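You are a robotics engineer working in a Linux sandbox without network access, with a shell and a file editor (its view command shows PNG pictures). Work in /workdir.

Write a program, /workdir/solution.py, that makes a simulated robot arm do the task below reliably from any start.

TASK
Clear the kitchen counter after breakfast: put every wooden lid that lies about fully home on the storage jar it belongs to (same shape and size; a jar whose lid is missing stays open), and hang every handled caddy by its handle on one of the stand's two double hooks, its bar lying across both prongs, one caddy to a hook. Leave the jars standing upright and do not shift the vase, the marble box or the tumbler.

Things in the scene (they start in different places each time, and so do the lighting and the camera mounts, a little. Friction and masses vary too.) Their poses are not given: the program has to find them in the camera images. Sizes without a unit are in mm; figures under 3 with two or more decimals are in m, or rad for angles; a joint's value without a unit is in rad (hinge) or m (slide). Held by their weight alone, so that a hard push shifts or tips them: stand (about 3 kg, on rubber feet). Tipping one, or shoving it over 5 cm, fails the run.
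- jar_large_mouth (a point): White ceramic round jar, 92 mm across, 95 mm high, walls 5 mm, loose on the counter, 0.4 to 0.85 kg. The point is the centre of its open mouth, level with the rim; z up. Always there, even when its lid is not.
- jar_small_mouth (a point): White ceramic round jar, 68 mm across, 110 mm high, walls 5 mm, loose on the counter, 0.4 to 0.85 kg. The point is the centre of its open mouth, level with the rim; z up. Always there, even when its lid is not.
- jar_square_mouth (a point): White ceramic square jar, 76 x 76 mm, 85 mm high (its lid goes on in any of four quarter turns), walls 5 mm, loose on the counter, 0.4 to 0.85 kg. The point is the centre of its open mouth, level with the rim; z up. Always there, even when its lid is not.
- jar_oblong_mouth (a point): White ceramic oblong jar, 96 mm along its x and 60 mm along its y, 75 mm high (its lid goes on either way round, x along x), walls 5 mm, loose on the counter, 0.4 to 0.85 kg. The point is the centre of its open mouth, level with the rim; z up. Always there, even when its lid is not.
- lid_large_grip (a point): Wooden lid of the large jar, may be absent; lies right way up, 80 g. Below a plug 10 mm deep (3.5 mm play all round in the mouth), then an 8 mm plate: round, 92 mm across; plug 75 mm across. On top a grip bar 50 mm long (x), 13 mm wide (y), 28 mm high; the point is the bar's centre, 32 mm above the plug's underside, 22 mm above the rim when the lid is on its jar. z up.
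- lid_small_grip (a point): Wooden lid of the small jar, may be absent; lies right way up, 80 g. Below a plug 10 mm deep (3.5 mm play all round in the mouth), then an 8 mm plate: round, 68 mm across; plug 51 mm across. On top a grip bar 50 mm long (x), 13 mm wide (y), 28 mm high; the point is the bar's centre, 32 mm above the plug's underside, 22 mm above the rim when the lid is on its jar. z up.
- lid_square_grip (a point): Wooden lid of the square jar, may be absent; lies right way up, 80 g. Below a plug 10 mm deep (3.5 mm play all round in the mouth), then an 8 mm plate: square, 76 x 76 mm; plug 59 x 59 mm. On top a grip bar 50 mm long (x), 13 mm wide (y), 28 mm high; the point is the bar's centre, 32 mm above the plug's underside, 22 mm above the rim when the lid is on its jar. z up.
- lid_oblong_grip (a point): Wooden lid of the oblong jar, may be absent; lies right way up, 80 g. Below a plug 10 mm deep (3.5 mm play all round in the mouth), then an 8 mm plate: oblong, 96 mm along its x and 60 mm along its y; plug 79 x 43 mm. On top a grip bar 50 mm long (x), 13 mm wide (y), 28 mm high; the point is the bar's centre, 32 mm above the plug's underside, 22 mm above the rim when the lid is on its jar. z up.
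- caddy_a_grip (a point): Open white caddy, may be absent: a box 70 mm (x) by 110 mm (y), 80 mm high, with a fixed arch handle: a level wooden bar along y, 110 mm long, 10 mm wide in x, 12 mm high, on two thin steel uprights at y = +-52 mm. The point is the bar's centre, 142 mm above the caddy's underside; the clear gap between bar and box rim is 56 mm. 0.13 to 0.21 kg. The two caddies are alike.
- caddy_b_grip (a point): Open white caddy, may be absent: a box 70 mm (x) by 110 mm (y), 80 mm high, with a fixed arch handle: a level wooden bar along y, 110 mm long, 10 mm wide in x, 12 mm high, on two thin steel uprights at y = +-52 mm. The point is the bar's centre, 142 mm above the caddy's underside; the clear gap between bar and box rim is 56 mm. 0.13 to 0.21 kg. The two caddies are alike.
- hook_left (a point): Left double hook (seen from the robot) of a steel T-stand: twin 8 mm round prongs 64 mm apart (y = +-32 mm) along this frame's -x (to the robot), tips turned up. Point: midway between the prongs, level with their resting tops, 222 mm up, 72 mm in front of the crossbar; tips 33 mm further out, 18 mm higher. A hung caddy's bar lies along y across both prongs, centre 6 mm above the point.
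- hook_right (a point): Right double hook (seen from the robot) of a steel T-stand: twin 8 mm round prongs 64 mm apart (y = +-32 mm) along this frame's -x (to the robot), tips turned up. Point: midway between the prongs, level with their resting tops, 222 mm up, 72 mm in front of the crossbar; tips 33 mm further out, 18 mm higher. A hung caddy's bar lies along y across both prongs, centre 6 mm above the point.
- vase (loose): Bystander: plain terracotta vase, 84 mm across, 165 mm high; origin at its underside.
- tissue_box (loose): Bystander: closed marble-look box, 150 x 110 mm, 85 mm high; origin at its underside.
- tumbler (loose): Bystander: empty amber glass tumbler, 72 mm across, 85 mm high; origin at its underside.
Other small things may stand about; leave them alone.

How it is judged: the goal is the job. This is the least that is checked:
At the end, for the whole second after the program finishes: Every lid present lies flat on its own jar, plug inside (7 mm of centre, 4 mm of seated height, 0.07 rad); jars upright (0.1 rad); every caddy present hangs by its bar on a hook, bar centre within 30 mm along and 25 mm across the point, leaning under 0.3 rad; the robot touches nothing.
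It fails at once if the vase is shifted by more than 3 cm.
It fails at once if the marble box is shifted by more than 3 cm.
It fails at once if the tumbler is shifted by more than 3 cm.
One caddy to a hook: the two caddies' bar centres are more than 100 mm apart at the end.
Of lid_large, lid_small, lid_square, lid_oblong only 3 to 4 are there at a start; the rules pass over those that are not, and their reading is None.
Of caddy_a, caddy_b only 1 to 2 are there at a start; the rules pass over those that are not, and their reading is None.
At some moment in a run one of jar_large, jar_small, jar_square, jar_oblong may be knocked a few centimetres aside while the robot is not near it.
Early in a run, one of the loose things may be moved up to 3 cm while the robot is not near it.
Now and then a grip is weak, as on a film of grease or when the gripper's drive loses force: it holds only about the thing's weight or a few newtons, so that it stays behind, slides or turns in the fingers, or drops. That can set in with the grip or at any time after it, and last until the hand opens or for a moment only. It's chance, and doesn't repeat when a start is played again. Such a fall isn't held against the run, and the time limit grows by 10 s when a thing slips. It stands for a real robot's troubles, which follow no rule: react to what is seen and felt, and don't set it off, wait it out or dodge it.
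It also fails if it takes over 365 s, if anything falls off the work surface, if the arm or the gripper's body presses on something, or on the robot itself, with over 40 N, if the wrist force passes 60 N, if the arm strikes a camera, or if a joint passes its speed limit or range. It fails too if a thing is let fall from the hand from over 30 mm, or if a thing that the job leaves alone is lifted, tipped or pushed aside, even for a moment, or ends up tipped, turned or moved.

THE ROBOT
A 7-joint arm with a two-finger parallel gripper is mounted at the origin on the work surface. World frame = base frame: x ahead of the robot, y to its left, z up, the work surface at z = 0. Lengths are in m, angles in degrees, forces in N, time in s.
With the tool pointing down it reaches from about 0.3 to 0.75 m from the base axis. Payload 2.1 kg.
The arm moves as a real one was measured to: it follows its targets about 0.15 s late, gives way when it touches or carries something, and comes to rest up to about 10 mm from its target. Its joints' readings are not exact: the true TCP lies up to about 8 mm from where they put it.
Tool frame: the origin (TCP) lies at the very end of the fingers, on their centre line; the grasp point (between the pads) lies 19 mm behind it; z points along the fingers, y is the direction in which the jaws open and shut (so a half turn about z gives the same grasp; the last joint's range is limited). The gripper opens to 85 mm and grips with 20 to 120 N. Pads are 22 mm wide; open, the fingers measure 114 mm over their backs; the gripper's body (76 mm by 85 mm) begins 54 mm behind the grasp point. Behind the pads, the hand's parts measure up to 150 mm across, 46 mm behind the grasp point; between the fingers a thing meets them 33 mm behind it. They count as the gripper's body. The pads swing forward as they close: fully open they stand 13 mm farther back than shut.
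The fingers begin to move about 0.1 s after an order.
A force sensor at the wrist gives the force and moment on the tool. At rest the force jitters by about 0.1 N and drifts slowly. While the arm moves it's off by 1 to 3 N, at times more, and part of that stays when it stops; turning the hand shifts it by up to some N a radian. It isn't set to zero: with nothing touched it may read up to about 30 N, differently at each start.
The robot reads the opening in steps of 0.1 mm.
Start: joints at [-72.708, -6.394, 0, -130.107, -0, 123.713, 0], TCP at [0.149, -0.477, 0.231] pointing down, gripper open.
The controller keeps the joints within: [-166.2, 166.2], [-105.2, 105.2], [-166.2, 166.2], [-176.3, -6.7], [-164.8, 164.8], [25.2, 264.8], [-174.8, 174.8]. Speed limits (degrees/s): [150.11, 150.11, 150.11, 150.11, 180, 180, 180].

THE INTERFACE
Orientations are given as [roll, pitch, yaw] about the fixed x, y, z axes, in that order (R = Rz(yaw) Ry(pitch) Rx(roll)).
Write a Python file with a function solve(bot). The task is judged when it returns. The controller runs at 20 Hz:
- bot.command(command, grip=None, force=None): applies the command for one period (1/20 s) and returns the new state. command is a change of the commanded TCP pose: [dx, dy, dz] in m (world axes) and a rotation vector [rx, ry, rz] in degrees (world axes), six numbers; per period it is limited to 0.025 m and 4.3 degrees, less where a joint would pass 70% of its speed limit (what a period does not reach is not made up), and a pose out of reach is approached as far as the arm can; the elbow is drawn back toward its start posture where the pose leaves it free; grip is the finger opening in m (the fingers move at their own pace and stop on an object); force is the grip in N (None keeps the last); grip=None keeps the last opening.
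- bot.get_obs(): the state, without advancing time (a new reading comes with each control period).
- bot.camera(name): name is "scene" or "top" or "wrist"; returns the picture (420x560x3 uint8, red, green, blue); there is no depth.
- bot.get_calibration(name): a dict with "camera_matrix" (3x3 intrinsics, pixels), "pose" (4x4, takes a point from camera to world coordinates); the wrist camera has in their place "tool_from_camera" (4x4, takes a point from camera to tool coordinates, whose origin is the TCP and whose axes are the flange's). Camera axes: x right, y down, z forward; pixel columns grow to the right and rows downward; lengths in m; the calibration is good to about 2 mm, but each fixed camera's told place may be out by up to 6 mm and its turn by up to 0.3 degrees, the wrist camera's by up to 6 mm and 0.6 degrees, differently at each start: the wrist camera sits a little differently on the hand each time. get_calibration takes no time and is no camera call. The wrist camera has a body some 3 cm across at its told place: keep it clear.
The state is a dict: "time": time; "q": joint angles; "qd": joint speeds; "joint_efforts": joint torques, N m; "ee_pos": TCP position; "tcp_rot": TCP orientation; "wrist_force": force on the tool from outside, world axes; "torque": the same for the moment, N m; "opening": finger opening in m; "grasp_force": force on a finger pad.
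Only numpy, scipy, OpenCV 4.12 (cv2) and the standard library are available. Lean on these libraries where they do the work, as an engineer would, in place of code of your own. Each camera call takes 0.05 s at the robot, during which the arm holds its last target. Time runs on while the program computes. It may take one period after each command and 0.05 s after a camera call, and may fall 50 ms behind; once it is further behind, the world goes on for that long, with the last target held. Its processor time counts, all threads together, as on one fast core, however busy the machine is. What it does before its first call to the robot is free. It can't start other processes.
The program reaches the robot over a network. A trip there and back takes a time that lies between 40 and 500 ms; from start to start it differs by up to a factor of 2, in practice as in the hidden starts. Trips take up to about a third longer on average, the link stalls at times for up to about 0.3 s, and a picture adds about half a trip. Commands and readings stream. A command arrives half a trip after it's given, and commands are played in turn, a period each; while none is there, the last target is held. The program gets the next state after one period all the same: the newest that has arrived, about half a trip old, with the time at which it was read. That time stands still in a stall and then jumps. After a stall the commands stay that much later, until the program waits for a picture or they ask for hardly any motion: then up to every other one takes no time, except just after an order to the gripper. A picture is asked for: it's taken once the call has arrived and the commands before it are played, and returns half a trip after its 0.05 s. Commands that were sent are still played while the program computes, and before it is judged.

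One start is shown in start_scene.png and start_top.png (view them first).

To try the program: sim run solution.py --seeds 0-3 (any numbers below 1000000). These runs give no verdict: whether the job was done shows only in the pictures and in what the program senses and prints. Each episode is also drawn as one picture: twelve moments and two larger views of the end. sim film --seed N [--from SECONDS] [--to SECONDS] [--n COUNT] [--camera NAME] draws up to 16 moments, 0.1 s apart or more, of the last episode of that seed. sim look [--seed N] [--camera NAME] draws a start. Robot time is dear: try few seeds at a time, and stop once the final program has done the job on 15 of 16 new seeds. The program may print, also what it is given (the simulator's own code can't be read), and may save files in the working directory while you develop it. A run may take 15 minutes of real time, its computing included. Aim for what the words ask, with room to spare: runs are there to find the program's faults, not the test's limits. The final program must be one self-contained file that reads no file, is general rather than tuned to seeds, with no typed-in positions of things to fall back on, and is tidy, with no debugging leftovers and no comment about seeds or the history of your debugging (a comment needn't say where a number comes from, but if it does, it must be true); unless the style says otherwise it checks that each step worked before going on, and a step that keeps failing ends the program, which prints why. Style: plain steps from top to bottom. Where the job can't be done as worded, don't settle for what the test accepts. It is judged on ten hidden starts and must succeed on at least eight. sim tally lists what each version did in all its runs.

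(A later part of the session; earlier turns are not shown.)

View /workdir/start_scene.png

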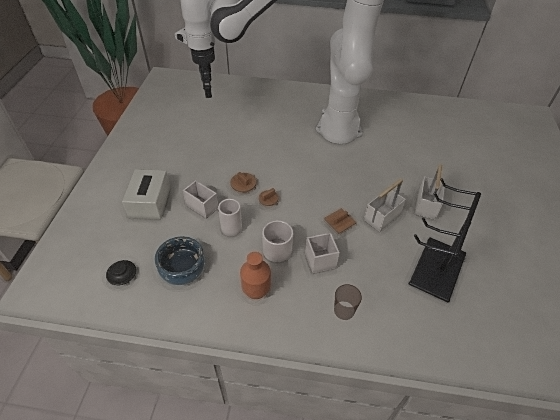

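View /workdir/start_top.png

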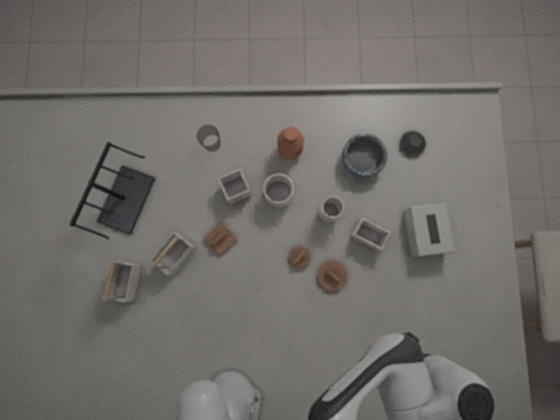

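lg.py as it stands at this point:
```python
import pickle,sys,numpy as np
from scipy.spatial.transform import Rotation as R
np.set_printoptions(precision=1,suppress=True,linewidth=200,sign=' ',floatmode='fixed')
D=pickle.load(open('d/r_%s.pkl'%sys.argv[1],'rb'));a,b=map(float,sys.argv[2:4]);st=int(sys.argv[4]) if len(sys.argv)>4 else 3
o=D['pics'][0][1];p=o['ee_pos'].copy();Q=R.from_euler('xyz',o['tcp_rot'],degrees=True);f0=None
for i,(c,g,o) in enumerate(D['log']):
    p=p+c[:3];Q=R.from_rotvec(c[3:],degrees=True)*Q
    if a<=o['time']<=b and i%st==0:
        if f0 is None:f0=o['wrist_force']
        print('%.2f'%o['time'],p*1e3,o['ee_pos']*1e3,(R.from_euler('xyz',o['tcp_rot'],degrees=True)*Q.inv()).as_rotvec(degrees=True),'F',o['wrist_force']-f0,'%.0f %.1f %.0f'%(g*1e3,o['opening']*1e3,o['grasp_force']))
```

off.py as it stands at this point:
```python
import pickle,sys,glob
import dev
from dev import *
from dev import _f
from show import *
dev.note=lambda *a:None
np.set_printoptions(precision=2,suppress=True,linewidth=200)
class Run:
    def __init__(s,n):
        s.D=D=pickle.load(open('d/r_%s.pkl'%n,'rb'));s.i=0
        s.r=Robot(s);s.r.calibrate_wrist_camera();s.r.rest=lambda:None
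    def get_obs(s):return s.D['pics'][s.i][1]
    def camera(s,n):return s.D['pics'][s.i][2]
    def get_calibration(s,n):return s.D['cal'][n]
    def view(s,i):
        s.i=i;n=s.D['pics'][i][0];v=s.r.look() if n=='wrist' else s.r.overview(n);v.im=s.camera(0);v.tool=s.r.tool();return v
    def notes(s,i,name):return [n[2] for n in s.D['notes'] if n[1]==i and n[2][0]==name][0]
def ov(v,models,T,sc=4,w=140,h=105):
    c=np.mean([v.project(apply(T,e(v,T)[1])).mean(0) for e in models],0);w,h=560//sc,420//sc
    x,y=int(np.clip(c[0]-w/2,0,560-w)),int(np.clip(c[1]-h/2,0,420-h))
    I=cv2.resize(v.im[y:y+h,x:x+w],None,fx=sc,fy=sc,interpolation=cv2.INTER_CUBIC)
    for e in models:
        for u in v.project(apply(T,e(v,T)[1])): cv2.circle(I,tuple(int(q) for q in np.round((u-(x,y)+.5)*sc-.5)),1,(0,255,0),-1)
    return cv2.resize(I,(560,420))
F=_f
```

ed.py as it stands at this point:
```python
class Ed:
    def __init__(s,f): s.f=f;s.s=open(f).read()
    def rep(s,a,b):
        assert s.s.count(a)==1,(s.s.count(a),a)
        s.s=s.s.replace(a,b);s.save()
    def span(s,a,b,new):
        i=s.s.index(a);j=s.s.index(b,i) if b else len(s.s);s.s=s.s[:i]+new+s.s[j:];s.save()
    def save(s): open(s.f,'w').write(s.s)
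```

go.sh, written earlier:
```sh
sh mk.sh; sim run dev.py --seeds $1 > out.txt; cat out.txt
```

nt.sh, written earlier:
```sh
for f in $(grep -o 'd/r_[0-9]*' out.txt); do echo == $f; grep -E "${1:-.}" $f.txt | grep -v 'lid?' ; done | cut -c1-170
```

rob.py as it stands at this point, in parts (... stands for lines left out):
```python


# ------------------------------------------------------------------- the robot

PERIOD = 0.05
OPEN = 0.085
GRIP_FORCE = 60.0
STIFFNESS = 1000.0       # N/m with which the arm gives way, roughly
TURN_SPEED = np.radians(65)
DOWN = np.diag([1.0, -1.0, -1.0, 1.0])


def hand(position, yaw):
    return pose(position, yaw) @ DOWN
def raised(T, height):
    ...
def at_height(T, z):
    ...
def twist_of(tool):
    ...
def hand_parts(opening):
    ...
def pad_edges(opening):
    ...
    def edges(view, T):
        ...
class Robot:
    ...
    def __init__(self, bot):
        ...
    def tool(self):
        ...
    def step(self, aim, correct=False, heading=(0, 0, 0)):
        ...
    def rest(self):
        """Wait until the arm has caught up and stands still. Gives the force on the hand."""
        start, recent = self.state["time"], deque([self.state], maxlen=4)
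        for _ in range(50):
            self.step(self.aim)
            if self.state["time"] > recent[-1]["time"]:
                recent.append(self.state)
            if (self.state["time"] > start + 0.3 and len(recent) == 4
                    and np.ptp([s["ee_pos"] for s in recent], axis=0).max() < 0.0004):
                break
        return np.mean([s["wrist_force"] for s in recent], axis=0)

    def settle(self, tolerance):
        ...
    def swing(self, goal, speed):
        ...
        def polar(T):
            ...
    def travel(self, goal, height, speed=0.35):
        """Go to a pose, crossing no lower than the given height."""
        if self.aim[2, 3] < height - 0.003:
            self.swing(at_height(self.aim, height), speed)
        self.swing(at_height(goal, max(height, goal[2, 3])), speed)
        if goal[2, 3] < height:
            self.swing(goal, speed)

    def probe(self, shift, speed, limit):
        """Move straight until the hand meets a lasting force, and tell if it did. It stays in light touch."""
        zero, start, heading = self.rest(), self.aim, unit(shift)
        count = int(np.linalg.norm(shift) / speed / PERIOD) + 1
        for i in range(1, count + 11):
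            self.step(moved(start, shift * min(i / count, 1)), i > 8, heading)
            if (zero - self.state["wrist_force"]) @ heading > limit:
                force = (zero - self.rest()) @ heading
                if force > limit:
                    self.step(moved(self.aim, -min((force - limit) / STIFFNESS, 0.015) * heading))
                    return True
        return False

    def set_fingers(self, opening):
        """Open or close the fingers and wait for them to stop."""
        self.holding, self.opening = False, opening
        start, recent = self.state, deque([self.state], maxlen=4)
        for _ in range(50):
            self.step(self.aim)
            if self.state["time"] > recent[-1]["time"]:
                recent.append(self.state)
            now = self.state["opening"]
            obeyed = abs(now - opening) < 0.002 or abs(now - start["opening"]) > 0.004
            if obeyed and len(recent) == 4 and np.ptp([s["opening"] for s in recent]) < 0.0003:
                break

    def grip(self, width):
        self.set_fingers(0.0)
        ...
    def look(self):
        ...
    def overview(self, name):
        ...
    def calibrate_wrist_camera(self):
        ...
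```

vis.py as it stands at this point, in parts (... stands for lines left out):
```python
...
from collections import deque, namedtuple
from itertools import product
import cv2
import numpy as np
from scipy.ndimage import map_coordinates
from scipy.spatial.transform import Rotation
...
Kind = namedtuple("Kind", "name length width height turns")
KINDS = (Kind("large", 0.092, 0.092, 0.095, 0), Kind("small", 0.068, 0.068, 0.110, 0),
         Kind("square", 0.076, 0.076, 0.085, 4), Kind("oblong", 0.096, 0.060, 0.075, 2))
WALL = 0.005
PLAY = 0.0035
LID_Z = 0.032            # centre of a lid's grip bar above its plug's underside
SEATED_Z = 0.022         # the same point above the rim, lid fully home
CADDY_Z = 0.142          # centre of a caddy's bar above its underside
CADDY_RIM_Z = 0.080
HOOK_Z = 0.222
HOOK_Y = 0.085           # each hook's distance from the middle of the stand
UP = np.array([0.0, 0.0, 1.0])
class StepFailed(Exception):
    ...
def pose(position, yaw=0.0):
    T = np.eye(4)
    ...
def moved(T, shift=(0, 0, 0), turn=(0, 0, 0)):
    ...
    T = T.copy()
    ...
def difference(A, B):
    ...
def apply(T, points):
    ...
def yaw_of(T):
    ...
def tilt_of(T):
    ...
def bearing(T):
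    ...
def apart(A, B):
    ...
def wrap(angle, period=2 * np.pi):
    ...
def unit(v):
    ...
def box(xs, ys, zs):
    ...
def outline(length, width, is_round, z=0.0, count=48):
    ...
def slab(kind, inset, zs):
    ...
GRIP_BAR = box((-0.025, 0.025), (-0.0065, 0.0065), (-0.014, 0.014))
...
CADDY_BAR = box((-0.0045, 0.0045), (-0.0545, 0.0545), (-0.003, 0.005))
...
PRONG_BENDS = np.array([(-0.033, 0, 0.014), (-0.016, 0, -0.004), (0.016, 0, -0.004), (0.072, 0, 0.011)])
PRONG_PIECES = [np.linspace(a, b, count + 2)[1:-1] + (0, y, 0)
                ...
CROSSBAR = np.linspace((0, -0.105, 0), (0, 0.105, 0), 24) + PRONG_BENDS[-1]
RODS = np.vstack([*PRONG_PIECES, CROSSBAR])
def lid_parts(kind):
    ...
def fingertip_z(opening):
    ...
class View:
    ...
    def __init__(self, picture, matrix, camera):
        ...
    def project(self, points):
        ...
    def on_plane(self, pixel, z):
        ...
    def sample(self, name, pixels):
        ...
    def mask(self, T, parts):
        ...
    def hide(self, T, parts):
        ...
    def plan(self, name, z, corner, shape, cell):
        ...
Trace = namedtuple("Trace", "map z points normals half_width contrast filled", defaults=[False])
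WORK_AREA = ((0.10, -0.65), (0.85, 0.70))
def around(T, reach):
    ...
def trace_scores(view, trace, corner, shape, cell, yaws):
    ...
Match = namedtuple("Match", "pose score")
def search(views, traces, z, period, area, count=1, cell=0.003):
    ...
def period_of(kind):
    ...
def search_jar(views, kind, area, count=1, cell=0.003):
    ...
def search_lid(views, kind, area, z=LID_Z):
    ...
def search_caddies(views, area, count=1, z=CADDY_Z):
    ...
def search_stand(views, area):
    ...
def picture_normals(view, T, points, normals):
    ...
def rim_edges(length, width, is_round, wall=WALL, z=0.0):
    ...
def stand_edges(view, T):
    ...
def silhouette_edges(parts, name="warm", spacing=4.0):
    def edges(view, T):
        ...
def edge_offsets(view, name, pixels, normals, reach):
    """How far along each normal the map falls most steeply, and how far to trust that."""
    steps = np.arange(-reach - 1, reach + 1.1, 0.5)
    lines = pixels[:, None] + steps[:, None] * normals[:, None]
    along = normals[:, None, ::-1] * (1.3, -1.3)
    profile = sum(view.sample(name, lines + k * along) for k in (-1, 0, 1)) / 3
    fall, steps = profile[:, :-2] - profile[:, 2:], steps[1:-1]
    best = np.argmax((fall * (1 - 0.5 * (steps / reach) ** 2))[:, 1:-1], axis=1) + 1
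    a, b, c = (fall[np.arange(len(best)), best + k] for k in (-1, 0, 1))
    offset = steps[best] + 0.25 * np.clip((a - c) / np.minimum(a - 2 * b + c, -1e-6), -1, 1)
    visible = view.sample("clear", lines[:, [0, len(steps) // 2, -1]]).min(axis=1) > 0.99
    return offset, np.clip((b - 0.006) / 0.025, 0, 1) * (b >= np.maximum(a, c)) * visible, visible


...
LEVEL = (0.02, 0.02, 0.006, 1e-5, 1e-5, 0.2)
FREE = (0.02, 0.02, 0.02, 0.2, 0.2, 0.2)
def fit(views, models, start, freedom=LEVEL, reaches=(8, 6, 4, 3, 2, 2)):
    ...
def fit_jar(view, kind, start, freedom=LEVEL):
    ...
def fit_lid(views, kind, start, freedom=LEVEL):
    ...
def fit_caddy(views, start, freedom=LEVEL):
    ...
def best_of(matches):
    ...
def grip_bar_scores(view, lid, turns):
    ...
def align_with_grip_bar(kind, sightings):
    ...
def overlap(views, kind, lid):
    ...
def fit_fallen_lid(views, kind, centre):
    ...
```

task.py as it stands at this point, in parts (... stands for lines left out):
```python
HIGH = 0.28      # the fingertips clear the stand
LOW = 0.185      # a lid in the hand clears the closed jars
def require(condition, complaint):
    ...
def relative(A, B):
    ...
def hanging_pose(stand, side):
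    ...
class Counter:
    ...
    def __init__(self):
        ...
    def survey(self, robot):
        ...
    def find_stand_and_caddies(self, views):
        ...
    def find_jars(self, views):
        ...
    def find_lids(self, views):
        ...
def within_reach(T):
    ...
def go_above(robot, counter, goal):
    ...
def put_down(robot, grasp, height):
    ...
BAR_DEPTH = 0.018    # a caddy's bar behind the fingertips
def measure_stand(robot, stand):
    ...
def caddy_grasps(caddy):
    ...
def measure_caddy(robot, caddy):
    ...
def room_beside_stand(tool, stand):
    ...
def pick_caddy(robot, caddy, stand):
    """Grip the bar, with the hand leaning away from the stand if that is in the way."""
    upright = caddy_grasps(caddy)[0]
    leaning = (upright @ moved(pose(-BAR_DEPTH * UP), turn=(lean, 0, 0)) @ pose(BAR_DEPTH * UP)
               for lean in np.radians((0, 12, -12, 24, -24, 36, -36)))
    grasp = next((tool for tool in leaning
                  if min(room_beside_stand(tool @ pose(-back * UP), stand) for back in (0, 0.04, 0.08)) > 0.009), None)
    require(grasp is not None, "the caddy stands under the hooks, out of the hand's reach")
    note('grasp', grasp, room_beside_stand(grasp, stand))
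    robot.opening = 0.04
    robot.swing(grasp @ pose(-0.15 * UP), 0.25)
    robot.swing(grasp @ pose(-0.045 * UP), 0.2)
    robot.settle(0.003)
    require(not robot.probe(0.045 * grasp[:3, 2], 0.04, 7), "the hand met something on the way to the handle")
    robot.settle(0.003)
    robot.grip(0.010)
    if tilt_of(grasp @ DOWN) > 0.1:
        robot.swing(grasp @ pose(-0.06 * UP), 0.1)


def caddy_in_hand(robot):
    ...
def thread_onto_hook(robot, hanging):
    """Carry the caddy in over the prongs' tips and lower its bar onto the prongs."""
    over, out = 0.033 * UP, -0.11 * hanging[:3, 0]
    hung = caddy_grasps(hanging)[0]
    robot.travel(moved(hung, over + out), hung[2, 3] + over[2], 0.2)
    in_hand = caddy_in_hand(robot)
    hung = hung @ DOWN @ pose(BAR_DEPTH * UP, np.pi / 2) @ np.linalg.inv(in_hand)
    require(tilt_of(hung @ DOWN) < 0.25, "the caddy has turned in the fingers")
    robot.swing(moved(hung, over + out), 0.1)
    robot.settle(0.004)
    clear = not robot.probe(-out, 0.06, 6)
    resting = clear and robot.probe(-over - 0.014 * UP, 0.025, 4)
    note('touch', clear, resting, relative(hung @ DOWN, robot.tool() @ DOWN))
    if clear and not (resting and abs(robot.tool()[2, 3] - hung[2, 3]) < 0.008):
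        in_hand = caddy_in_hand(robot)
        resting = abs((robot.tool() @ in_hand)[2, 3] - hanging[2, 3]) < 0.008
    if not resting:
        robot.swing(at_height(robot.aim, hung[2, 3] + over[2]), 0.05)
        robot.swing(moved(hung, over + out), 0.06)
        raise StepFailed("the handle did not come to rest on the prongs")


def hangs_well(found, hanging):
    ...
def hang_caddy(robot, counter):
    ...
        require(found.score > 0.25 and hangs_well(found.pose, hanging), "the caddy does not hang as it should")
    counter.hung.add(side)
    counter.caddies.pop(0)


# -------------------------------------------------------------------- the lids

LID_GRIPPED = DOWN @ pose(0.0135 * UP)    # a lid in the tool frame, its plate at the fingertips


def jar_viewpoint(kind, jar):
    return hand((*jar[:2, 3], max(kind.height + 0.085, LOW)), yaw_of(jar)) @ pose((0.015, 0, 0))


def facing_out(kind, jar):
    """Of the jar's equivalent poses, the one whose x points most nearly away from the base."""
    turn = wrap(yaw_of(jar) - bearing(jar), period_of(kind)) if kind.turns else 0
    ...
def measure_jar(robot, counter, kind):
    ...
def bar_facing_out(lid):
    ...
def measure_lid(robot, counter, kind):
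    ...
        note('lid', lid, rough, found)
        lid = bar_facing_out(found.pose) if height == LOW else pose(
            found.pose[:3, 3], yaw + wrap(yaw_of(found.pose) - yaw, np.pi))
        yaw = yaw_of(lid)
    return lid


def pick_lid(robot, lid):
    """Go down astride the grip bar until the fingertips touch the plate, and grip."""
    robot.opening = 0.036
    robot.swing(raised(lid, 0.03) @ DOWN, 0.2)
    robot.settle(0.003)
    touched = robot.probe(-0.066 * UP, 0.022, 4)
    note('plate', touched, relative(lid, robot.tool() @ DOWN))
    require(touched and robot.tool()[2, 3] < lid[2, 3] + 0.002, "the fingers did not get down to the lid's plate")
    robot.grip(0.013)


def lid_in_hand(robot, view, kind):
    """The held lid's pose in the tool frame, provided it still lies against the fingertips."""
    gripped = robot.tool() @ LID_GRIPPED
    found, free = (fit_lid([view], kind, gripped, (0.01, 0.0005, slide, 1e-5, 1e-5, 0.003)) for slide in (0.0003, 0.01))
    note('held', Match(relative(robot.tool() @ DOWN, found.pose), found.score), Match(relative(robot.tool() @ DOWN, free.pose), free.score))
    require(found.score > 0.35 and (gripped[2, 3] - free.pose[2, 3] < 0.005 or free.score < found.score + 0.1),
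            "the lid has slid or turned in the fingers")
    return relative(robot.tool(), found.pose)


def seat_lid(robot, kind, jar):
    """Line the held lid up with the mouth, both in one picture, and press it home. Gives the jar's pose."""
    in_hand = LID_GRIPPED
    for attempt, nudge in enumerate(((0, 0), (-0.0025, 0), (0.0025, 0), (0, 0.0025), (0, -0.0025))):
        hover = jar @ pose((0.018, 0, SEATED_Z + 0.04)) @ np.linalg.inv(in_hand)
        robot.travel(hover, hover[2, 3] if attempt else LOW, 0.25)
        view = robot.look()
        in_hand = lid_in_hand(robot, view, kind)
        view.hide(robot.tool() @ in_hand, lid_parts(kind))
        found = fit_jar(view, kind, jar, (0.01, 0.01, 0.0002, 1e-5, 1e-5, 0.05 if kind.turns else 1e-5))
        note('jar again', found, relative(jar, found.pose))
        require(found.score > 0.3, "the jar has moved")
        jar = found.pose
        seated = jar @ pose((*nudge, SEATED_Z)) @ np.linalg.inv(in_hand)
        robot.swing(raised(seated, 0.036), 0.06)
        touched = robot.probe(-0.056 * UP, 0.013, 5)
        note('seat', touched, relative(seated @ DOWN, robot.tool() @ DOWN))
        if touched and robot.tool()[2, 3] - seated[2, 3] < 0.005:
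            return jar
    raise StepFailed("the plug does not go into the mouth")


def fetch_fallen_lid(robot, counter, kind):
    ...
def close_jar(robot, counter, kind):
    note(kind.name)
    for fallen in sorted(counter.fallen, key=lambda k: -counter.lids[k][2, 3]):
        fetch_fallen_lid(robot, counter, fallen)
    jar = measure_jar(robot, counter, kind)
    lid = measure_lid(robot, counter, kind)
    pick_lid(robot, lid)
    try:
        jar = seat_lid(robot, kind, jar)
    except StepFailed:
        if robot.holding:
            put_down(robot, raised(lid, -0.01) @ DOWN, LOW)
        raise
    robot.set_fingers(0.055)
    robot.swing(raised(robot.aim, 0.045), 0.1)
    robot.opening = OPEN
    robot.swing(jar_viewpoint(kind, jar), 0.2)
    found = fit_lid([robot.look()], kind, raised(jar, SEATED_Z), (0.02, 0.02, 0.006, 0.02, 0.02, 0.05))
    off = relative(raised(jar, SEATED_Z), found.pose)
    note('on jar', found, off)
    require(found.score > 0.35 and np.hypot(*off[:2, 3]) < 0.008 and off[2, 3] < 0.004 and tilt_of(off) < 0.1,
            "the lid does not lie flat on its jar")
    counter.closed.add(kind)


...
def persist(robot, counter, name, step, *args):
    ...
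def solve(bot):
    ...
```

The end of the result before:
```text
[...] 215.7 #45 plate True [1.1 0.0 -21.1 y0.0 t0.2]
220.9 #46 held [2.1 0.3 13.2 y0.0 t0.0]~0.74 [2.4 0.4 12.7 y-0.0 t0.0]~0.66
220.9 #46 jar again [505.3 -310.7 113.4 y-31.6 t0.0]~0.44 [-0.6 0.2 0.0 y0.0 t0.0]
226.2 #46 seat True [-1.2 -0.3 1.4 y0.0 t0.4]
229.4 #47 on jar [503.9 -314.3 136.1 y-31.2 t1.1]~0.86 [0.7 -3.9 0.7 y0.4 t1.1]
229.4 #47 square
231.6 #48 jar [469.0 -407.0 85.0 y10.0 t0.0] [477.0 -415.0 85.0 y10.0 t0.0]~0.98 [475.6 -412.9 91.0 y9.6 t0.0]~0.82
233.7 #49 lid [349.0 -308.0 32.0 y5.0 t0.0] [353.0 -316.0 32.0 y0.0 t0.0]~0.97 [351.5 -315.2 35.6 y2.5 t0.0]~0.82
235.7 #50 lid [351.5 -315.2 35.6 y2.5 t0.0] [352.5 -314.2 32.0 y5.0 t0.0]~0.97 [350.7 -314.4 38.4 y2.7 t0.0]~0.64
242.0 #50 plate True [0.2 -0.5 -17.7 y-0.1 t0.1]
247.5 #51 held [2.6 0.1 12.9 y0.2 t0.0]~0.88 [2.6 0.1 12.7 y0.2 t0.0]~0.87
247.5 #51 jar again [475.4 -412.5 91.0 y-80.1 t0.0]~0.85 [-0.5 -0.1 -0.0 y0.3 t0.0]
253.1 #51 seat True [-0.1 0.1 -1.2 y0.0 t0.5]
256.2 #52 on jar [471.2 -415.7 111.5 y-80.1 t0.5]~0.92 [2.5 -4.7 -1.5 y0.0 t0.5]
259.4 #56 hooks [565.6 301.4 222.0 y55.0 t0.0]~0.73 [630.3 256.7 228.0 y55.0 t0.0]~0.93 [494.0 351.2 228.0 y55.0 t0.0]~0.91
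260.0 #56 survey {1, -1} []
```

```bash
cd /workdir; sh nt.sh 'seat|on jar|again' | head -8; python3 lg.py 33486 197.5 201.6 3; cat > t10.py <<'E'
from off import *
R=Run(33486);L=[];k=KINDS[0]
for t,i,n in R.D['notes']:
    if n[0]=='jar again' and 100<t<200: L.append(ov(R.view(i),[rim_edges(.092,.092,1)],n[1][0],3))
    if n[0]=='on jar' and 100<t<210: L.append(ov(R.view(i),[silhouette_edges(lid_parts(k))],n[1][0],3))
R=Run(33912);L.append(ov(R.view(13),[silhouette_edges(lid_parts(KINDS[2]))],R.notes(13,'on jar')[1][0],3))
sheet(L,'a.png')
E
python3 t10.py
```

View /workdir/a.png

```text
== d/r_33486
78.0 #16 jar again [626.3 -3.9 81.4 y18.2 t0.0]~0.44 [-0.4 0.2 0.0 y-0.6 t0.0]
83.6 #16 seat True [1.1 0.5 -1.5 y-0.2 t0.5]
86.7 #17 on jar [628.9 -8.3 101.8 y19.1 t0.8]~0.88 [1.1 -5.0 -1.6 y1.0 t0.8]
106.0 #21 jar again [626.0 -156.8 99.3 y-14.0 t0.0]~0.35 [-1.1 -0.9 -0.0 y-0.0 t0.0]
111.6 #21 seat True [-1.6 -0.0 1.5 y-0.1 t0.4]
114.6 #22 on jar [620.0 -172.2 122.5 y-14.1 t2.0]~0.77 [-2.1 -16.4 1.2 y-0.1 t2.0]
162.8 #33 jar again [622.7 -172.6 99.8 y-15.5 t0.0]~0.28 [-0.6 0.1 -0.0 y-0.0 t0.0]
197.68 [ 621.2 -175.4  111.1] [ 616.0 -170.7  118.5] [ 1.6  0.8  0.5] F [ 0.0  0.0  0.0] 0 12.0 58
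197.83 [ 621.9 -175.8  109.2] [ 616.2 -170.8  118.0] [ 1.6  0.6  0.4] F [ 0.3 -0.1  0.5] 0 12.0 59
197.98 [ 622.6 -176.2  107.2] [ 616.7 -170.9  117.1] [ 1.5  0.5  0.4] F [ 0.7 -0.2  0.9] 0 12.0 59
198.13 [ 623.1 -176.6  105.3] [ 617.5 -171.0  115.5] [ 1.5  0.3  0.3] F [ 0.7  0.2  0.3] 0 12.0 59
198.28 [ 623.6 -176.9  103.4] [ 617.8 -171.2  112.7] [ 1.5  0.2  0.2] F [ 0.9 -0.3  0.1] 0 12.0 59
198.43 [ 623.9 -177.2  101.4] [ 617.9 -171.3  110.2] [ 1.5  0.1  0.2] F [ 0.6  0.0 -0.1] 0 12.0 59
198.57 [ 624.3 -177.5   99.5] [ 618.0 -171.4  109.4] [ 1.5  0.0  0.2] F [ 0.0  0.3  1.5] 0 12.0 59
198.72 [ 624.7 -177.8   97.6] [ 618.0 -171.4  109.3] [ 1.4 -0.1  0.2] F [-0.3  0.8  3.4] 0 12.0 59
198.87 [ 625.0 -178.1   95.6] [ 618.0 -171.4  109.3] [ 1.3 -0.1  0.2] F [-0.8  1.1  5.2] 0 12.0 59
199.03 [ 625.1 -178.2   95.6] [ 618.3 -171.7  109.1] [ 1.3 -0.2  0.2] F [-1.2  1.2  7.1] 0 12.0 59
199.18 [ 625.1 -178.2   95.6] [ 618.9 -172.2  109.0] [ 1.2 -0.2  0.3] F [-1.5  1.3  8.4] 0 12.0 60
199.32 [ 625.1 -178.2   95.6] [ 619.6 -172.6  108.9] [ 1.1 -0.2  0.3] F [-1.9  1.4 10.1] 0 12.0 60
199.47 [ 625.1 -178.2   95.6] [ 620.3 -173.2  108.9] [ 1.1 -0.2  0.3] F [-2.1  1.3 11.4] 0 12.0 60
199.59 [ 625.1 -178.2  101.9] [ 620.6 -173.4  108.9] [ 1.1 -0.2  0.3] F [-2.2  1.3 12.1] 0 12.0 60
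199.79 [ 625.1 -178.2  101.9] [ 620.7 -173.3  108.9] [ 1.1 -0.3  0.3] F [-2.3  1.3 11.3] 55 12.0 60
199.93 [ 625.1 -178.2  101.9] [ 620.8 -173.5  109.0] [ 1.0 -0.3  0.3] F [-1.5  0.8  6.7] 55 12.0 60
200.09 [ 625.1 -178.2  101.9] [ 621.4 -172.7  108.3] [ 1.0 -0.2  0.4] F [ 0.4  4.2  4.9] 55 29.0 2
200.18 [ 625.1 -178.2  101.9] [ 621.5 -172.0  107.0] [ 1.1 -0.1  0.4] F [ 0.2  0.4  1.2] 55 42.7 0
200.39 [ 625.1 -178.2  101.9] [ 620.9 -173.7  105.0] [ 1.0  0.0  0.3] F [-0.4  0.1  0.7] 55 55.1 0
200.50 [ 625.1 -178.2  102.4] [ 620.9 -173.9  104.7] [ 1.0  0.0  0.3] F [ 0.0  0.4  2.4] 55 55.1 1
200.69 [ 625.1 -178.2  109.4] [ 620.9 -174.0  104.8] [ 1.0  0.0  0.3] F [-0.3  0.4  1.8] 55 55.1 1
200.79 [ 625.1 -178.2  122.1] [ 620.9 -174.0  104.8] [ 1.0  0.0  0.3] F [-0.4  0.4  1.9] 55 55.1 1
200.97 [ 625.1 -178.2  135.7] [ 621.4 -174.2  105.3] [ 1.0 -0.0  0.3] F [-0.3 -0.4  0.1] 55 55.1 0
201.14 [ 625.1 -178.2  145.0] [ 627.7 -176.1  111.6] [ 0.8 -0.8  0.3] F [-0.4 -0.0 -0.2] 55 55.1 0
201.30 [ 625.8 -178.3  148.5] [ 631.9 -177.4  124.2] [ 0.6 -1.2  0.3] F [-0.1 -0.0  0.4] 85 55.1 0
201.43 [ 633.8 -180.4  167.3] [ 632.0 -177.5  136.3] [ 0.6 -1.3  0.3] F [-0.6 -0.7  1.1] 85 55.1 0
201.57 [ 641.8 -182.4  186.1] [ 630.7 -177.2  144.2] [ 0.6 -1.2  0.2] F [-0.2 -0.2  0.9] 85 55.1 0
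```

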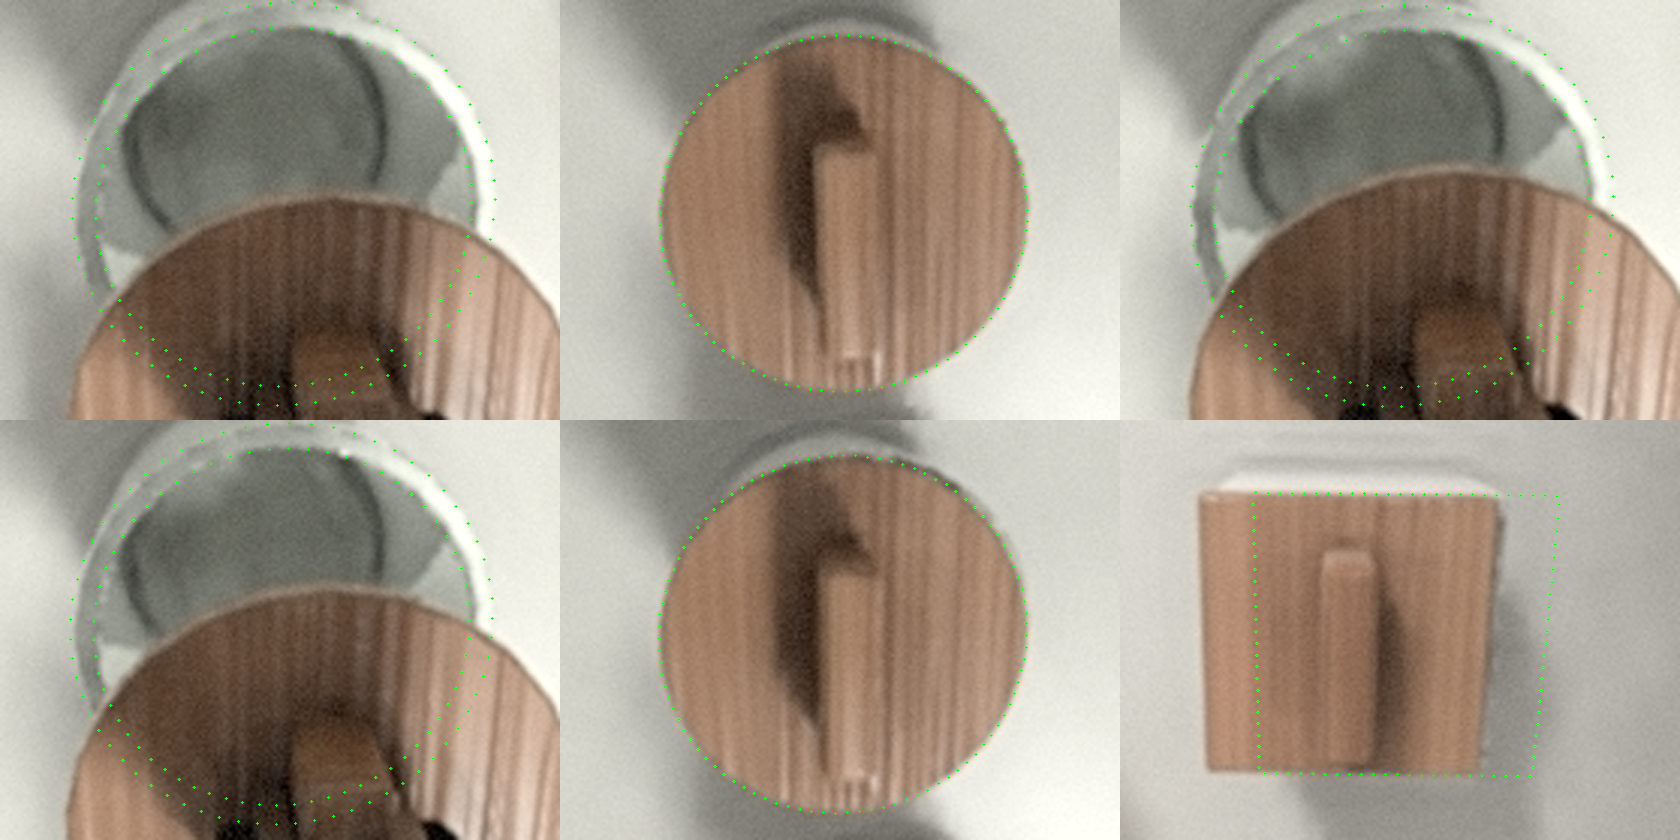

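```bash
cd /workdir; python3 - <<'E'
from ed import Ed
r=Ed('rob.py')
r.span("    def probe","    def set_fingers",'''    def probe(self, shift, speed, limit):
        """Move straight until the hand meets a lasting force, then take that load off again.

        Gives the hand's pose under the load, or None if it met nothing.
        """
        zero, start, heading = self.rest(), self.aim, unit(shift)
        count = int(np.linalg.norm(shift) / speed / PERIOD) + 1
        for i in range(1, count + 13):
            self.step(moved(start, shift * min(i / count, 1)), i > 8, heading)
            if (zero - self.state["wrist_force"]) @ heading < limit:
                continue
            force = (zero - self.rest()) @ heading
            if force > limit:
                contact = self.tool()
                for _ in range(3):
                    self.step(moved(self.aim, -min(force / STIFFNESS, 0.02) * heading))
                    force = (zero - self.rest()) @ heading
                    if force < 2.5:
                        break
                return contact
        return None

''')
r.rep('''            if (self.state["time"] > start + 0.3 and len(recent) == 4
                    and np.ptp([s["ee_pos"] for s in recent], axis=0).max() < 0.0004):''','''            if (self.state["time"] > start + 0.45 and len(recent) == 4
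                    and np.ptp([s["ee_pos"] for s in recent], axis=0).max() < 0.0004
                    and np.ptp([s["wrist_force"] for s in recent], axis=0).max() < 0.7):''')
r.rep("STIFFNESS = 1000.0 ","STIFFNESS = 850.0  ")
v=Ed('vis.py')
v.rep("    best = np.argmax((fall","    if name == \"light\":      # a white rim in shadow can be the darker side\n        fall = np.maximum(fall, -0.4 * fall)\n    best = np.argmax((fall")
t=Ed('task.py')
t.rep('require(not robot.probe(0.045 * grasp[:3, 2], 0.04, 7), "the','require(robot.probe(0.045 * grasp[:3, 2], 0.04, 7) is None, "the')
t.span("    clear = not robot.probe","        in_hand = caddy_in_hand(robot)\n        resting",'''    clear = robot.probe(-out, 0.06, 6) is None
    contact = robot.probe(-over - 0.014 * UP, 0.022, 4) if clear else None
    resting = contact is not None and abs(contact[2, 3] - hung[2, 3]) < 0.008
    note('touch', clear, resting, relative(hung @ DOWN, robot.tool() @ DOWN))
    if clear and not resting:
''')
t.rep("LID_GRIPPED = DOWN @ pose(0.0135 * UP)    # a lid in the tool frame, its plate at the fingertips\n\n\n","")
t.span("def pick_lid","    found, free = (",'''def pick_lid(robot, lid):
    """Feel for the plate astride the grip bar and grip just above it. Gives the lid's pose in the tool frame."""
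    robot.opening = 0.034
    robot.swing(raised(lid, 0.028) @ DOWN, 0.2)
    robot.settle(0.004)
    contact = robot.probe(-0.066 * UP, 0.022, 4)
    require(contact is not None and contact[2, 3] < lid[2, 3] - 0.004, "the fingers did not get down to the lid's plate")
    plate = contact[2, 3] - fingertip_z(robot.opening)
    robot.step(raised(robot.aim, 0.006))
    robot.rest()
    robot.grip(0.013)
    note('plate', relative(lid, contact @ DOWN), relative(lid, robot.tool() @ DOWN), 13.8 - 1e3 * (robot.tool()[2, 3] - plate))
    return DOWN @ pose((0.0138 - max(robot.tool()[2, 3] - plate, 0)) * UP)


def lid_in_hand(robot, view, kind, as_gripped):
    """The held lid's exact pose in the tool frame, provided it has not slid since it was gripped."""
    gripped = robot.tool() @ as_gripped
''')
t.rep("def seat_lid(robot, kind, jar):","def seat_lid(robot, kind, jar, as_gripped):")
t.rep("in_hand = LID_GRIPPED","in_hand = as_gripped")
t.rep("lid_in_hand(robot, view, kind)\n","lid_in_hand(robot, view, kind, as_gripped)\n")
t.span("        touched = robot.probe(-0.056","            return jar",'''        contact = robot.probe(-0.056 * UP, 0.013, 5)
        note('seat', contact is not None and relative(seated @ DOWN, contact @ DOWN), relative(seated @ DOWN, robot.tool() @ DOWN))
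        if contact is not None and contact[2, 3] - seated[2, 3] < 0.005:
''')
t.rep("    pick_lid(robot, lid)\n","    as_gripped = pick_lid(robot, lid)\n")
t.rep("seat_lid(robot, kind, jar)\n","seat_lid(robot, kind, jar, as_gripped)\n")
t.span("    found = fit_lid([robot.look()], kind, raised(jar","    counter.closed.add",'''    view, seated = robot.look(), raised(jar, SEATED_Z)
    rough = search_lid([view], kind, around(jar, 0.04), seated[2, 3]).pose
    found = fit_lid([view], kind, pose(rough[:3, 3], yaw_of(jar)), (0.02, 0.02, 0.006, 0.02, 0.02, 0.05))
    off = relative(seated, found.pose)
    note('on jar', found, off)
    require(found.score > 0.35 and np.hypot(*off[:2, 3]) < 0.009 and off[2, 3] < 0.005 and tilt_of(off) < 0.1,
            "the lid does not lie flat on its jar")
''')
E
sh go.sh 4-5; sh nt.sh 'plate|held|seat|again|on jar|FAIL|touch|hung'
```

```text
seed 4: ran (146.06 s, 1.54 s of it while the program computed)
  peaks (forces smoothed over 0.04 s; joint_speed as a share of its limit): {'wrist_N': 14.86, 'joint_speed': 0.43}
  printed:
    Done: 4 lids on their jars, 1 caddies hung.
    d/r_33912
seed 5: ran (196.01 s, 2.59 s of it while the program computed)
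  peaks (forces smoothed over 0.04 s; joint_speed as a share of its limit): {'wrist_N': 10.62, 'joint_speed': 0.48}
  printed:
    19 s, hanging a caddy: it slipped out of the fingers
    Done: 4 lids on their jars, 2 caddies hung.
    d/r_34801
seed 4 drawn, picture: /workdir/pics/film_24_4.png
seed 5 drawn, picture: /workdir/pics/film_24_5.png
2 run
== d/r_33912
20.6 #7 held [434.8 246.1 267.2 y57.4 t2.9]~0.56 [-2.0 -0.1 18.5 y90.3 t3.1]
29.3 #7 touch True True [0.7 1.7 -0.2 y-0.0 t0.3]
32.1 #8 hung [489.8 338.8 229.4 y56.9 t4.1]~0.40 [1.6 3.6 -6.5 y-0.6 t4.1]
48.2 #11 plate [-0.6 0.2 -19.7 y-0.3 t0.3] [-0.7 4.1 -17.2 y-0.3 t0.7] 13.266
53.1 #12 held [-0.6 0.3 12.8 y0.1 t0.0]~0.85 [-0.6 0.3 12.6 y0.1 t0.0]~0.86
53.1 #12 jar again [631.8 8.1 91.3 y-8.7 t0.0]~0.60 [-0.5 -0.0 -0.0 y0.2 t0.0]
59.4 #12 seat [0.0 -0.1 -1.1 y0.1 t0.3] [0.9 -0.5 -0.5 y0.1 t0.4]
62.3 #13 on jar [632.6 6.1 112.5 y-8.8 t0.3]~0.94 [1.1 -1.8 -0.7 y-0.1 t0.3]
74.7 #16 plate [-0.2 -0.3 -18.0 y-0.1 t0.2] [5.2 0.4 -12.3 y-0.0 t0.9] 10.060
79.3 #17 held [-4.8 0.2 9.4 y-0.0 t0.0]~0.64 [-4.4 0.3 7.5 y-0.0 t0.0]~0.71
79.3 #17 jar again [628.4 -153.1 114.8 y-13.7 t0.0]~0.62 [-0.2 0.6 0.0 y0.0 t0.0]
84.9 #17 seat [-1.8 -0.4 3.6 y0.1 t0.1] [-0.9 0.1 4.3 y0.1 t0.2]
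87.8 #18 on jar [627.8 -153.7 137.0 y-14.7 t0.6]~0.93 [-0.4 -0.7 0.3 y-1.0 t0.6]
102.2 #21 plate [-0.0 0.3 -26.5 y0.2 t0.2] [1.8 -3.8 -23.7 y0.2 t0.7] 12.986
106.5 #22 held [1.7 0.2 11.9 y0.1 t0.0]~0.81 [2.0 0.4 10.6 y0.1 t0.0]~0.87
106.5 #22 jar again [562.7 -304.4 81.7 y-47.3 t0.0]~0.82 [-0.6 0.7 -0.0 y0.2 t0.0]
112.9 #22 seat [1.1 0.2 1.3 y-0.1 t0.6] [2.1 0.5 2.0 y-0.1 t0.7]
115.8 #23 on jar [563.6 -306.8 103.0 y-47.3 t0.6]~0.89 [2.4 -1.0 -0.6 y0.0 t0.6]
128.4 #26 plate [-0.3 -0.4 -17.3 y0.0 t0.2] [4.2 -0.9 -14.0 y0.0 t0.6] 12.492
132.3 #27 held [-2.8 0.4 12.6 y0.0 t0.0]~0.87 [-2.9 0.3 13.1 y0.0 t0.0]~0.74
132.3 #27 jar again [477.3 -410.3 99.9 y-40.7 t0.0]~0.58 [-0.3 0.4 -0.0 y-0.0 t0.0]
138.3 #27 seat [-0.0 0.1 0.5 y0.1 t0.4] [0.9 -0.5 1.0 y0.0 t0.5]
141.2 #28 on jar [476.5 -411.9 121.9 y-40.9 t0.5]~0.96 [0.5 -1.7 0.0 y-0.1 t0.5]
== d/r_34801
19.1 #6 FAIL hanging a caddy: it slipped out of the fingers [438.8 190.8 159.0 y-55.4 t1.8]
43.9 #13 held [587.3 165.4 264.6 y60.7 t2.3]~0.69 [-3.5 0.2 16.3 y90.0 t0.1]
51.9 #13 touch True True [1.8 2.2 -0.5 y-0.1 t0.1]
54.8 #14 hung [638.1 262.1 235.9 y62.4 t0.8]~0.49 [1.4 -0.6 0.2 y0.2 t0.8]
70.9 #17 held [434.0 250.0 262.8 y60.7 t2.2]~0.65 [-3.3 0.3 16.1 y90.0 t0.3]
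79.3 #17 touch True True [-0.0 0.6 -3.9 y-0.0 t0.2]
82.2 #18 hung [486.0 339.9 235.3 y62.2 t1.6]~0.58 [-0.3 0.8 -0.1 y-0.0 t1.6]
97.2 #21 plate [0.2 -0.4 -15.9 y0.1 t0.1] [1.6 3.7 -13.0 y0.1 t0.6] 12.917
102.2 #22 held [-4.3 0.3 13.0 y0.0 t0.0]~0.78 [-4.4 0.3 13.4 y0.0 t0.0]~0.77
102.2 #22 jar again [632.3 15.1 99.3 y1.4 t0.0]~0.70 [-0.3 -0.3 0.0 y-0.0 t0.0]
107.9 #22 seat [-0.9 0.1 1.5 y0.0 t0.2] [-0.0 -0.6 2.1 y0.0 t0.3]
111.0 #23 on jar [632.0 13.5 122.2 y0.8 t0.5]~0.96 [-0.3 -1.6 0.9 y-0.6 t0.5]
125.3 #27 plate [-0.6 -0.7 -19.5 y0.1 t0.2] [3.9 -0.7 -16.4 y0.1 t0.6] 12.720
129.5 #28 held [-1.5 0.2 12.2 y0.0 t0.0]~0.94 [-1.5 0.2 12.1 y0.0 t0.0]~0.92
129.5 #28 jar again [615.2 -173.7 82.2 y-56.7 t0.0]~0.57 [-0.2 0.2 -0.0 y0.4 t0.0]
135.5 #28 seat [-0.3 -0.2 -2.0 y-0.1 t0.3] [0.2 -0.0 -1.7 y-0.1 t0.3]
138.4 #29 on jar [615.0 -174.8 103.1 y-57.0 t0.7]~0.82 [0.8 -0.8 -1.1 y-0.3 t0.7]
151.8 #32 plate [0.1 -0.5 -18.2 y-0.3 t0.2] [2.3 3.0 -15.5 y-0.6 t0.6] 13.069
156.7 #33 held [-3.5 0.2 12.9 y0.0 t0.0]~0.65 [-3.4 0.3 12.6 y0.0 t0.0]~0.63
156.7 #33 jar again [543.2 -303.3 113.8 y-29.2 t0.0]~0.68 [-0.3 0.8 -0.0 y-0.0 t0.0]
162.9 #33 seat [-1.3 -0.3 1.7 y0.3 t0.2] [0.6 -0.1 2.2 y0.3 t0.4]
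165.8 #34 on jar [543.1 -304.4 136.2 y-29.2 t0.5]~0.88 [0.5 -1.0 0.4 y0.1 t0.5]
178.1 #37 plate [-0.8 -0.4 -15.3 y0.1 t0.2] [2.3 -3.3 -12.1 y0.1 t0.6] 12.599
181.6 #38 held [0.9 0.2 12.3 y-0.1 t0.0]~0.83 [0.9 0.2 12.1 y-0.1 t0.0]~0.78
181.6 #38 jar again [480.9 -414.8 91.3 y-6.1 t0.0]~0.85 [0.3 0.8 -0.0 y0.2 t0.0]
187.8 #38 seat [0.4 -0.2 -1.0 y-0.3 t0.3] [1.5 -0.9 -0.5 y-0.3 t0.4]
190.7 #39 on jar [481.6 -416.9 111.5 y-6.3 t0.4]~0.93 [0.9 -2.0 -1.8 y-0.3 t0.4]
```

```bash
cd /workdir; sed -i 's/for slide in (0.0003, 0.01)/for slide in (0.0005, 0.01)/; s/contact\[2, 3\] - seated\[2, 3\] < 0.005:/contact[2, 3] - seated[2, 3] < 0.0055:/' task.py; sh go.sh 8-15 | grep -v drawn; sh nt.sh 'seat|on jar|FAIL|fallen|hung'
```

```text
seed 8: ran (120.14 s, 1.52 s of it while the program computed)
  peaks (forces smoothed over 0.04 s; joint_speed as a share of its limit): {'wrist_N': 15.55, 'joint_speed': 0.42}
  printed:
    Done: 3 lids on their jars, 1 caddies hung.
    d/r_37001
seed 9: ran (154.9 s, 1.77 s of it while the program computed)
  peaks (forces smoothed over 0.04 s; joint_speed as a share of its limit): {'wrist_N': 14.97, 'joint_speed': 0.5}
  printed:
    Done: 3 lids on their jars, 2 caddies hung.
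    d/r_34843
seed 10: ran (120.37 s, 1.64 s of it while the program computed)
  peaks (forces smoothed over 0.04 s; joint_speed as a share of its limit): {'wrist_N': 11.76, 'joint_speed': 0.41}
  printed:
    Done: 3 lids on their jars, 1 caddies hung.
    d/r_37487
seed 11: ran (130.37 s, 1.76 s of it while the program computed)
  peaks (forces smoothed over 0.04 s; joint_speed as a share of its limit): {'wrist_N': 13.47, 'joint_speed': 0.41}
  printed:
    Done: 3 lids on their jars, 1 caddies hung.
    d/r_34502
seed 12: ran (153.6 s, 1.69 s of it while the program computed)
  peaks (forces smoothed over 0.04 s; joint_speed as a share of its limit): {'wrist_N': 12.92, 'joint_speed': 0.38}
  printed:
    Done: 4 lids on their jars, 1 caddies hung.
    d/r_35765
seed 13: ran (150.99 s, 1.66 s of it while the program computed)
  peaks (forces smoothed over 0.04 s; joint_speed as a share of its limit): {'wrist_N': 12.05, 'joint_speed': 0.41}
  printed:
    Done: 3 lids on their jars, 2 caddies hung.
    d/r_37235
seed 14: ran (217.72 s, 3.74 s of it while the program computed)
  peaks (forces smoothed over 0.04 s; joint_speed as a share of its limit): {'wrist_N': 15.04, 'joint_speed': 0.43}
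  printed:
    64 s, closing the oblong jar: the jar has moved
    89 s, closing the oblong jar: it slipped out of the fingers
    Done: 4 lids on their jars, 1 caddies hung.
    d/r_36922
seed 15: ran (174.62 s, 1.68 s of it while the program computed)
  peaks (forces smoothed over 0.04 s; joint_speed as a share of its limit): {'wrist_N': 11.74, 'joint_speed': 0.52}
  printed:
    Done: 4 lids on their jars, 2 caddies hung.
    d/r_34548
8 run
== d/r_37001
31.8 #8 hung [494.9 336.8 233.7 y59.5 t3.6]~0.45 [2.4 -6.4 -1.1 y0.6 t3.6]
55.4 #12 seat [0.1 -0.3 -1.8 y0.2 t0.4] [1.1 -0.6 -1.3 y0.2 t0.5]
58.3 #13 on jar [623.4 -14.5 111.2 y2.2 t0.6]~0.88 [0.6 -1.2 -2.2 y0.2 t0.6]
82.7 #17 seat [-0.7 0.0 0.9 y-0.0 t0.4] [-0.0 -0.2 1.4 y-0.1 t0.4]
85.5 #18 on jar [600.7 -156.4 122.0 y-13.9 t0.4]~0.85 [0.1 -0.8 0.3 y0.6 t0.4]
112.3 #23 seat [-0.9 0.1 2.6 y0.3 t0.1] [0.6 -0.3 3.7 y0.3 t0.3]
115.3 #24 on jar [471.4 -337.6 102.0 y-27.6 t0.7]~0.92 [0.8 -0.9 -0.5 y0.2 t0.7]
== d/r_34843
33.9 #8 hung [652.9 255.8 234.9 y56.8 t0.6]~0.51 [2.4 -2.0 -1.0 y-0.0 t0.6]
62.5 #12 hung [508.3 347.7 234.5 y57.1 t1.6]~0.58 [1.0 -0.4 -1.5 y0.2 t1.6]
87.8 #16 seat [1.1 -0.7 -0.4 y-0.0 t0.5] [1.7 -1.2 0.0 y-0.0 t0.6]
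90.9 #17 on jar [618.1 8.5 112.7 y23.9 t0.6]~0.92 [1.4 -2.2 0.0 y0.8 t0.6]
114.3 #21 seat [-0.8 0.7 0.8 y-0.0 t0.3] [0.3 0.7 1.3 y-0.0 t0.4]
117.3 #22 on jar [565.8 -283.9 137.3 y-26.2 t0.6]~0.96 [-0.7 -0.2 1.1 y0.4 t0.6]
146.1 #26 seat [-0.6 0.0 1.7 y0.2 t0.3] [0.2 -0.3 2.2 y0.2 t0.4]
149.2 #27 on jar [482.3 -433.3 123.2 y-41.2 t0.9]~0.95 [-0.5 -1.0 1.2 y0.7 t0.9]
== d/r_37487
32.2 #8 hung [482.6 328.1 234.1 y63.4 t1.2]~0.52 [0.9 -0.7 -1.4 y-0.1 t1.2]
57.5 #12 seat [-0.4 -0.5 -3.4 y-0.1 t0.2] [0.4 -0.0 -2.6 y-0.1 t0.3]
60.5 #13 on jar [636.2 6.2 102.7 y-24.9 t1.2]~0.91 [-0.2 -1.5 -1.1 y-0.4 t1.2]
84.2 #17 seat [-2.0 0.5 0.5 y0.0 t0.3] [-1.5 -0.4 0.8 y0.0 t0.3]
86.9 #18 on jar [557.2 -313.1 122.2 y-29.3 t1.2]~0.91 [-1.6 -1.2 0.0 y-0.1 t1.2]
112.5 #22 seat [0.4 0.1 -1.4 y-0.0 t0.4] [1.1 0.1 -0.9 y-0.0 t0.5]
115.4 #23 on jar [485.6 -438.6 111.3 y-59.8 t0.3]~0.94 [1.6 -1.4 -1.8 y-0.2 t0.3]
== d/r_34502
33.2 #8 hung [498.3 348.0 234.8 y60.0 t3.6]~0.49 [2.5 -6.6 -0.2 y0.3 t3.6]
64.0 #12 seat [-0.4 -0.1 0.2 y0.0 t0.3] [0.5 -0.5 0.7 y-0.0 t0.4]
67.2 #13 on jar [631.8 -151.7 121.9 y-13.1 t0.2]~0.83 [0.7 -1.2 -0.1 y0.3 t0.2]
93.5 #18 seat [0.9 -0.5 -0.4 y0.0 t0.5] [1.7 -1.0 0.3 y0.0 t0.6]
96.6 #19 on jar [596.8 -272.0 111.7 y3.7 t0.7]~0.92 [0.9 -1.4 -1.0 y-0.1 t0.7]
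121.7 #23 seat [-0.3 -0.3 1.6 y0.0 t0.4] [0.8 -0.2 2.3 y0.0 t0.5]
124.9 #24 on jar [457.8 -427.0 137.3 y-43.8 t0.6]~0.88 [0.7 -0.6 1.7 y-0.9 t0.6]
== d/r_35765
32.6 #8 hung [511.1 339.1 234.0 y63.8 t5.4]~0.54 [1.0 -7.6 -1.1 y0.1 t5.4]
60.5 #12 seat [-0.2 0.1 -1.0 y0.0 t0.3] [0.9 -0.4 -0.3 y-0.0 t0.4]
63.5 #13 on jar [621.4 -12.6 111.4 y13.5 t1.2]~0.86 [0.7 -1.0 -1.7 y-0.3 t1.2]
87.5 #17 seat [-1.7 0.2 -1.4 y0.1 t0.3] [-0.8 0.0 -0.7 y0.1 t0.4]
90.3 #18 on jar [627.3 -142.0 122.6 y-12.3 t1.5]~0.91 [-2.1 -0.5 0.7 y0.5 t1.5]
115.4 #22 seat [0.8 -0.1 -1.7 y0.3 t0.3] [1.9 -0.8 -1.1 y0.2 t0.4]
118.5 #23 on jar [553.1 -311.9 103.3 y-17.3 t2.0]~0.73 [0.4 -2.0 -0.4 y-0.2 t2.0]
145.4 #28 seat [-3.0 0.1 1.2 y0.2 t0.3] [-2.5 0.0 1.6 y0.2 t0.4]
148.3 #29 on jar [529.3 -400.2 137.9 y-37.1 t0.5]~0.87 [-2.4 -1.2 1.7 y-0.0 t0.5]
== d/r_37235
33.2 #8 hung [644.4 257.3 233.0 y67.0 t4.8]~0.52 [1.9 -8.3 -2.6 y0.6 t4.8]
60.8 #12 hung [484.0 326.1 233.2 y66.6 t1.7]~0.50 [1.3 -3.5 -2.4 y0.2 t1.7]
89.5 #16 seat [0.3 -0.5 -0.3 y0.1 t0.5] [0.9 -1.3 0.2 y0.1 t0.6]
92.4 #17 on jar [629.5 -139.8 113.4 y22.9 t1.2]~0.72 [-0.2 -2.3 -0.1 y0.5 t1.2]
115.9 #21 seat [-1.9 -0.3 1.4 y-0.0 t0.3] [-1.4 0.2 1.7 y-0.0 t0.3]
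118.8 #22 on jar [542.2 -282.2 136.7 y-26.5 t0.7]~0.86 [-1.8 -0.5 0.5 y1.0 t0.7]
142.9 #27 seat [0.1 0.3 -1.0 y0.1 t0.3] [0.8 0.1 -0.5 y0.1 t0.4]
145.8 #28 on jar [493.3 -353.2 122.2 y-35.6 t0.4]~0.93 [-0.5 -0.5 0.6 y0.0 t0.4]
== d/r_36922
35.0 #8 hung [504.5 334.2 233.7 y65.2 t0.7]~0.57 [2.5 1.8 -2.7 y0.5 t0.7]
64.4 #12 FAIL closing the oblong jar: the jar has moved [458.1 -83.3 24.0 y-87.7 t0.5]
89.0 #19 FAIL closing the oblong jar: it slipped out of the fingers [470.8 -84.8 61.0 y-88.2 t2.0]
123.6 #27 seat [-0.0 -0.1 -1.8 y0.0 t0.2] [1.6 0.2 -0.8 y-0.1 t0.4]
126.8 #28 on jar [610.4 33.1 103.0 y0.6 t1.4]~0.81 [0.1 -1.3 -0.5 y-0.7 t1.4]
153.8 #32 seat [-2.5 0.2 2.4 y-0.2 t0.4] [-1.9 -0.2 2.8 y-0.2 t0.5]
157.0 #33 on jar [611.1 -153.3 137.6 y-13.0 t0.4]~0.84 [-2.1 -1.5 2.2 y0.9 t0.4]
182.5 #37 seat [-1.9 -0.1 2.6 y0.2 t0.3] [-0.6 -0.1 3.4 y0.2 t0.4]
185.6 #38 on jar [562.2 -297.4 122.4 y-27.6 t0.7]~0.97 [-1.7 -1.1 1.8 y0.3 t0.7]
209.3 #42 seat [0.8 0.3 -1.1 y0.0 t0.5] [1.6 0.5 -0.6 y-0.0 t0.6]
212.4 #43 on jar [481.3 -432.3 113.0 y-68.8 t1.2]~0.91 [0.9 -0.9 -0.1 y-0.4 t1.2]
== d/r_34548
33.1 #8 hung [666.0 249.1 232.6 y67.0 t6.5]~0.55 [1.0 -10.9 -3.2 y0.1 t6.5]
61.1 #12 hung [508.8 314.8 235.7 y67.4 t1.4]~0.53 [0.6 -9.6 -0.3 y0.4 t1.4]
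88.4 #16 seat [-0.4 0.3 -1.6 y-0.1 t0.4] [0.2 0.9 -1.0 y-0.1 t0.5]
91.3 #17 on jar [637.8 13.0 103.3 y-41.8 t1.4]~0.91 [0.6 -0.1 -0.9 y-0.5 t1.4]
116.1 #22 seat [-1.1 -1.3 -2.6 y0.0 t0.1] [-0.7 -0.4 -1.9 y0.0 t0.2]
119.1 #23 on jar [674.4 -175.0 113.9 y-57.6 t0.1]~0.81 [0.3 -1.6 -0.5 y-0.2 t0.1]
142.1 #27 seat [-2.0 0.1 3.4 y0.1 t0.3] [-1.4 -0.1 3.9 y0.0 t0.3]
144.8 #28 on jar [560.6 -312.9 122.3 y-29.1 t1.3]~0.91 [-1.6 -0.8 2.7 y0.1 t1.3]
167.1 #32 seat [-0.9 -0.7 3.8 y0.1 t0.3] [-0.5 -0.7 4.2 y0.1 t0.3]
169.9 #33 on jar [475.9 -416.3 137.8 y-40.6 t0.4]~0.87 [-0.8 -1.8 4.0 y0.5 t0.4]
```

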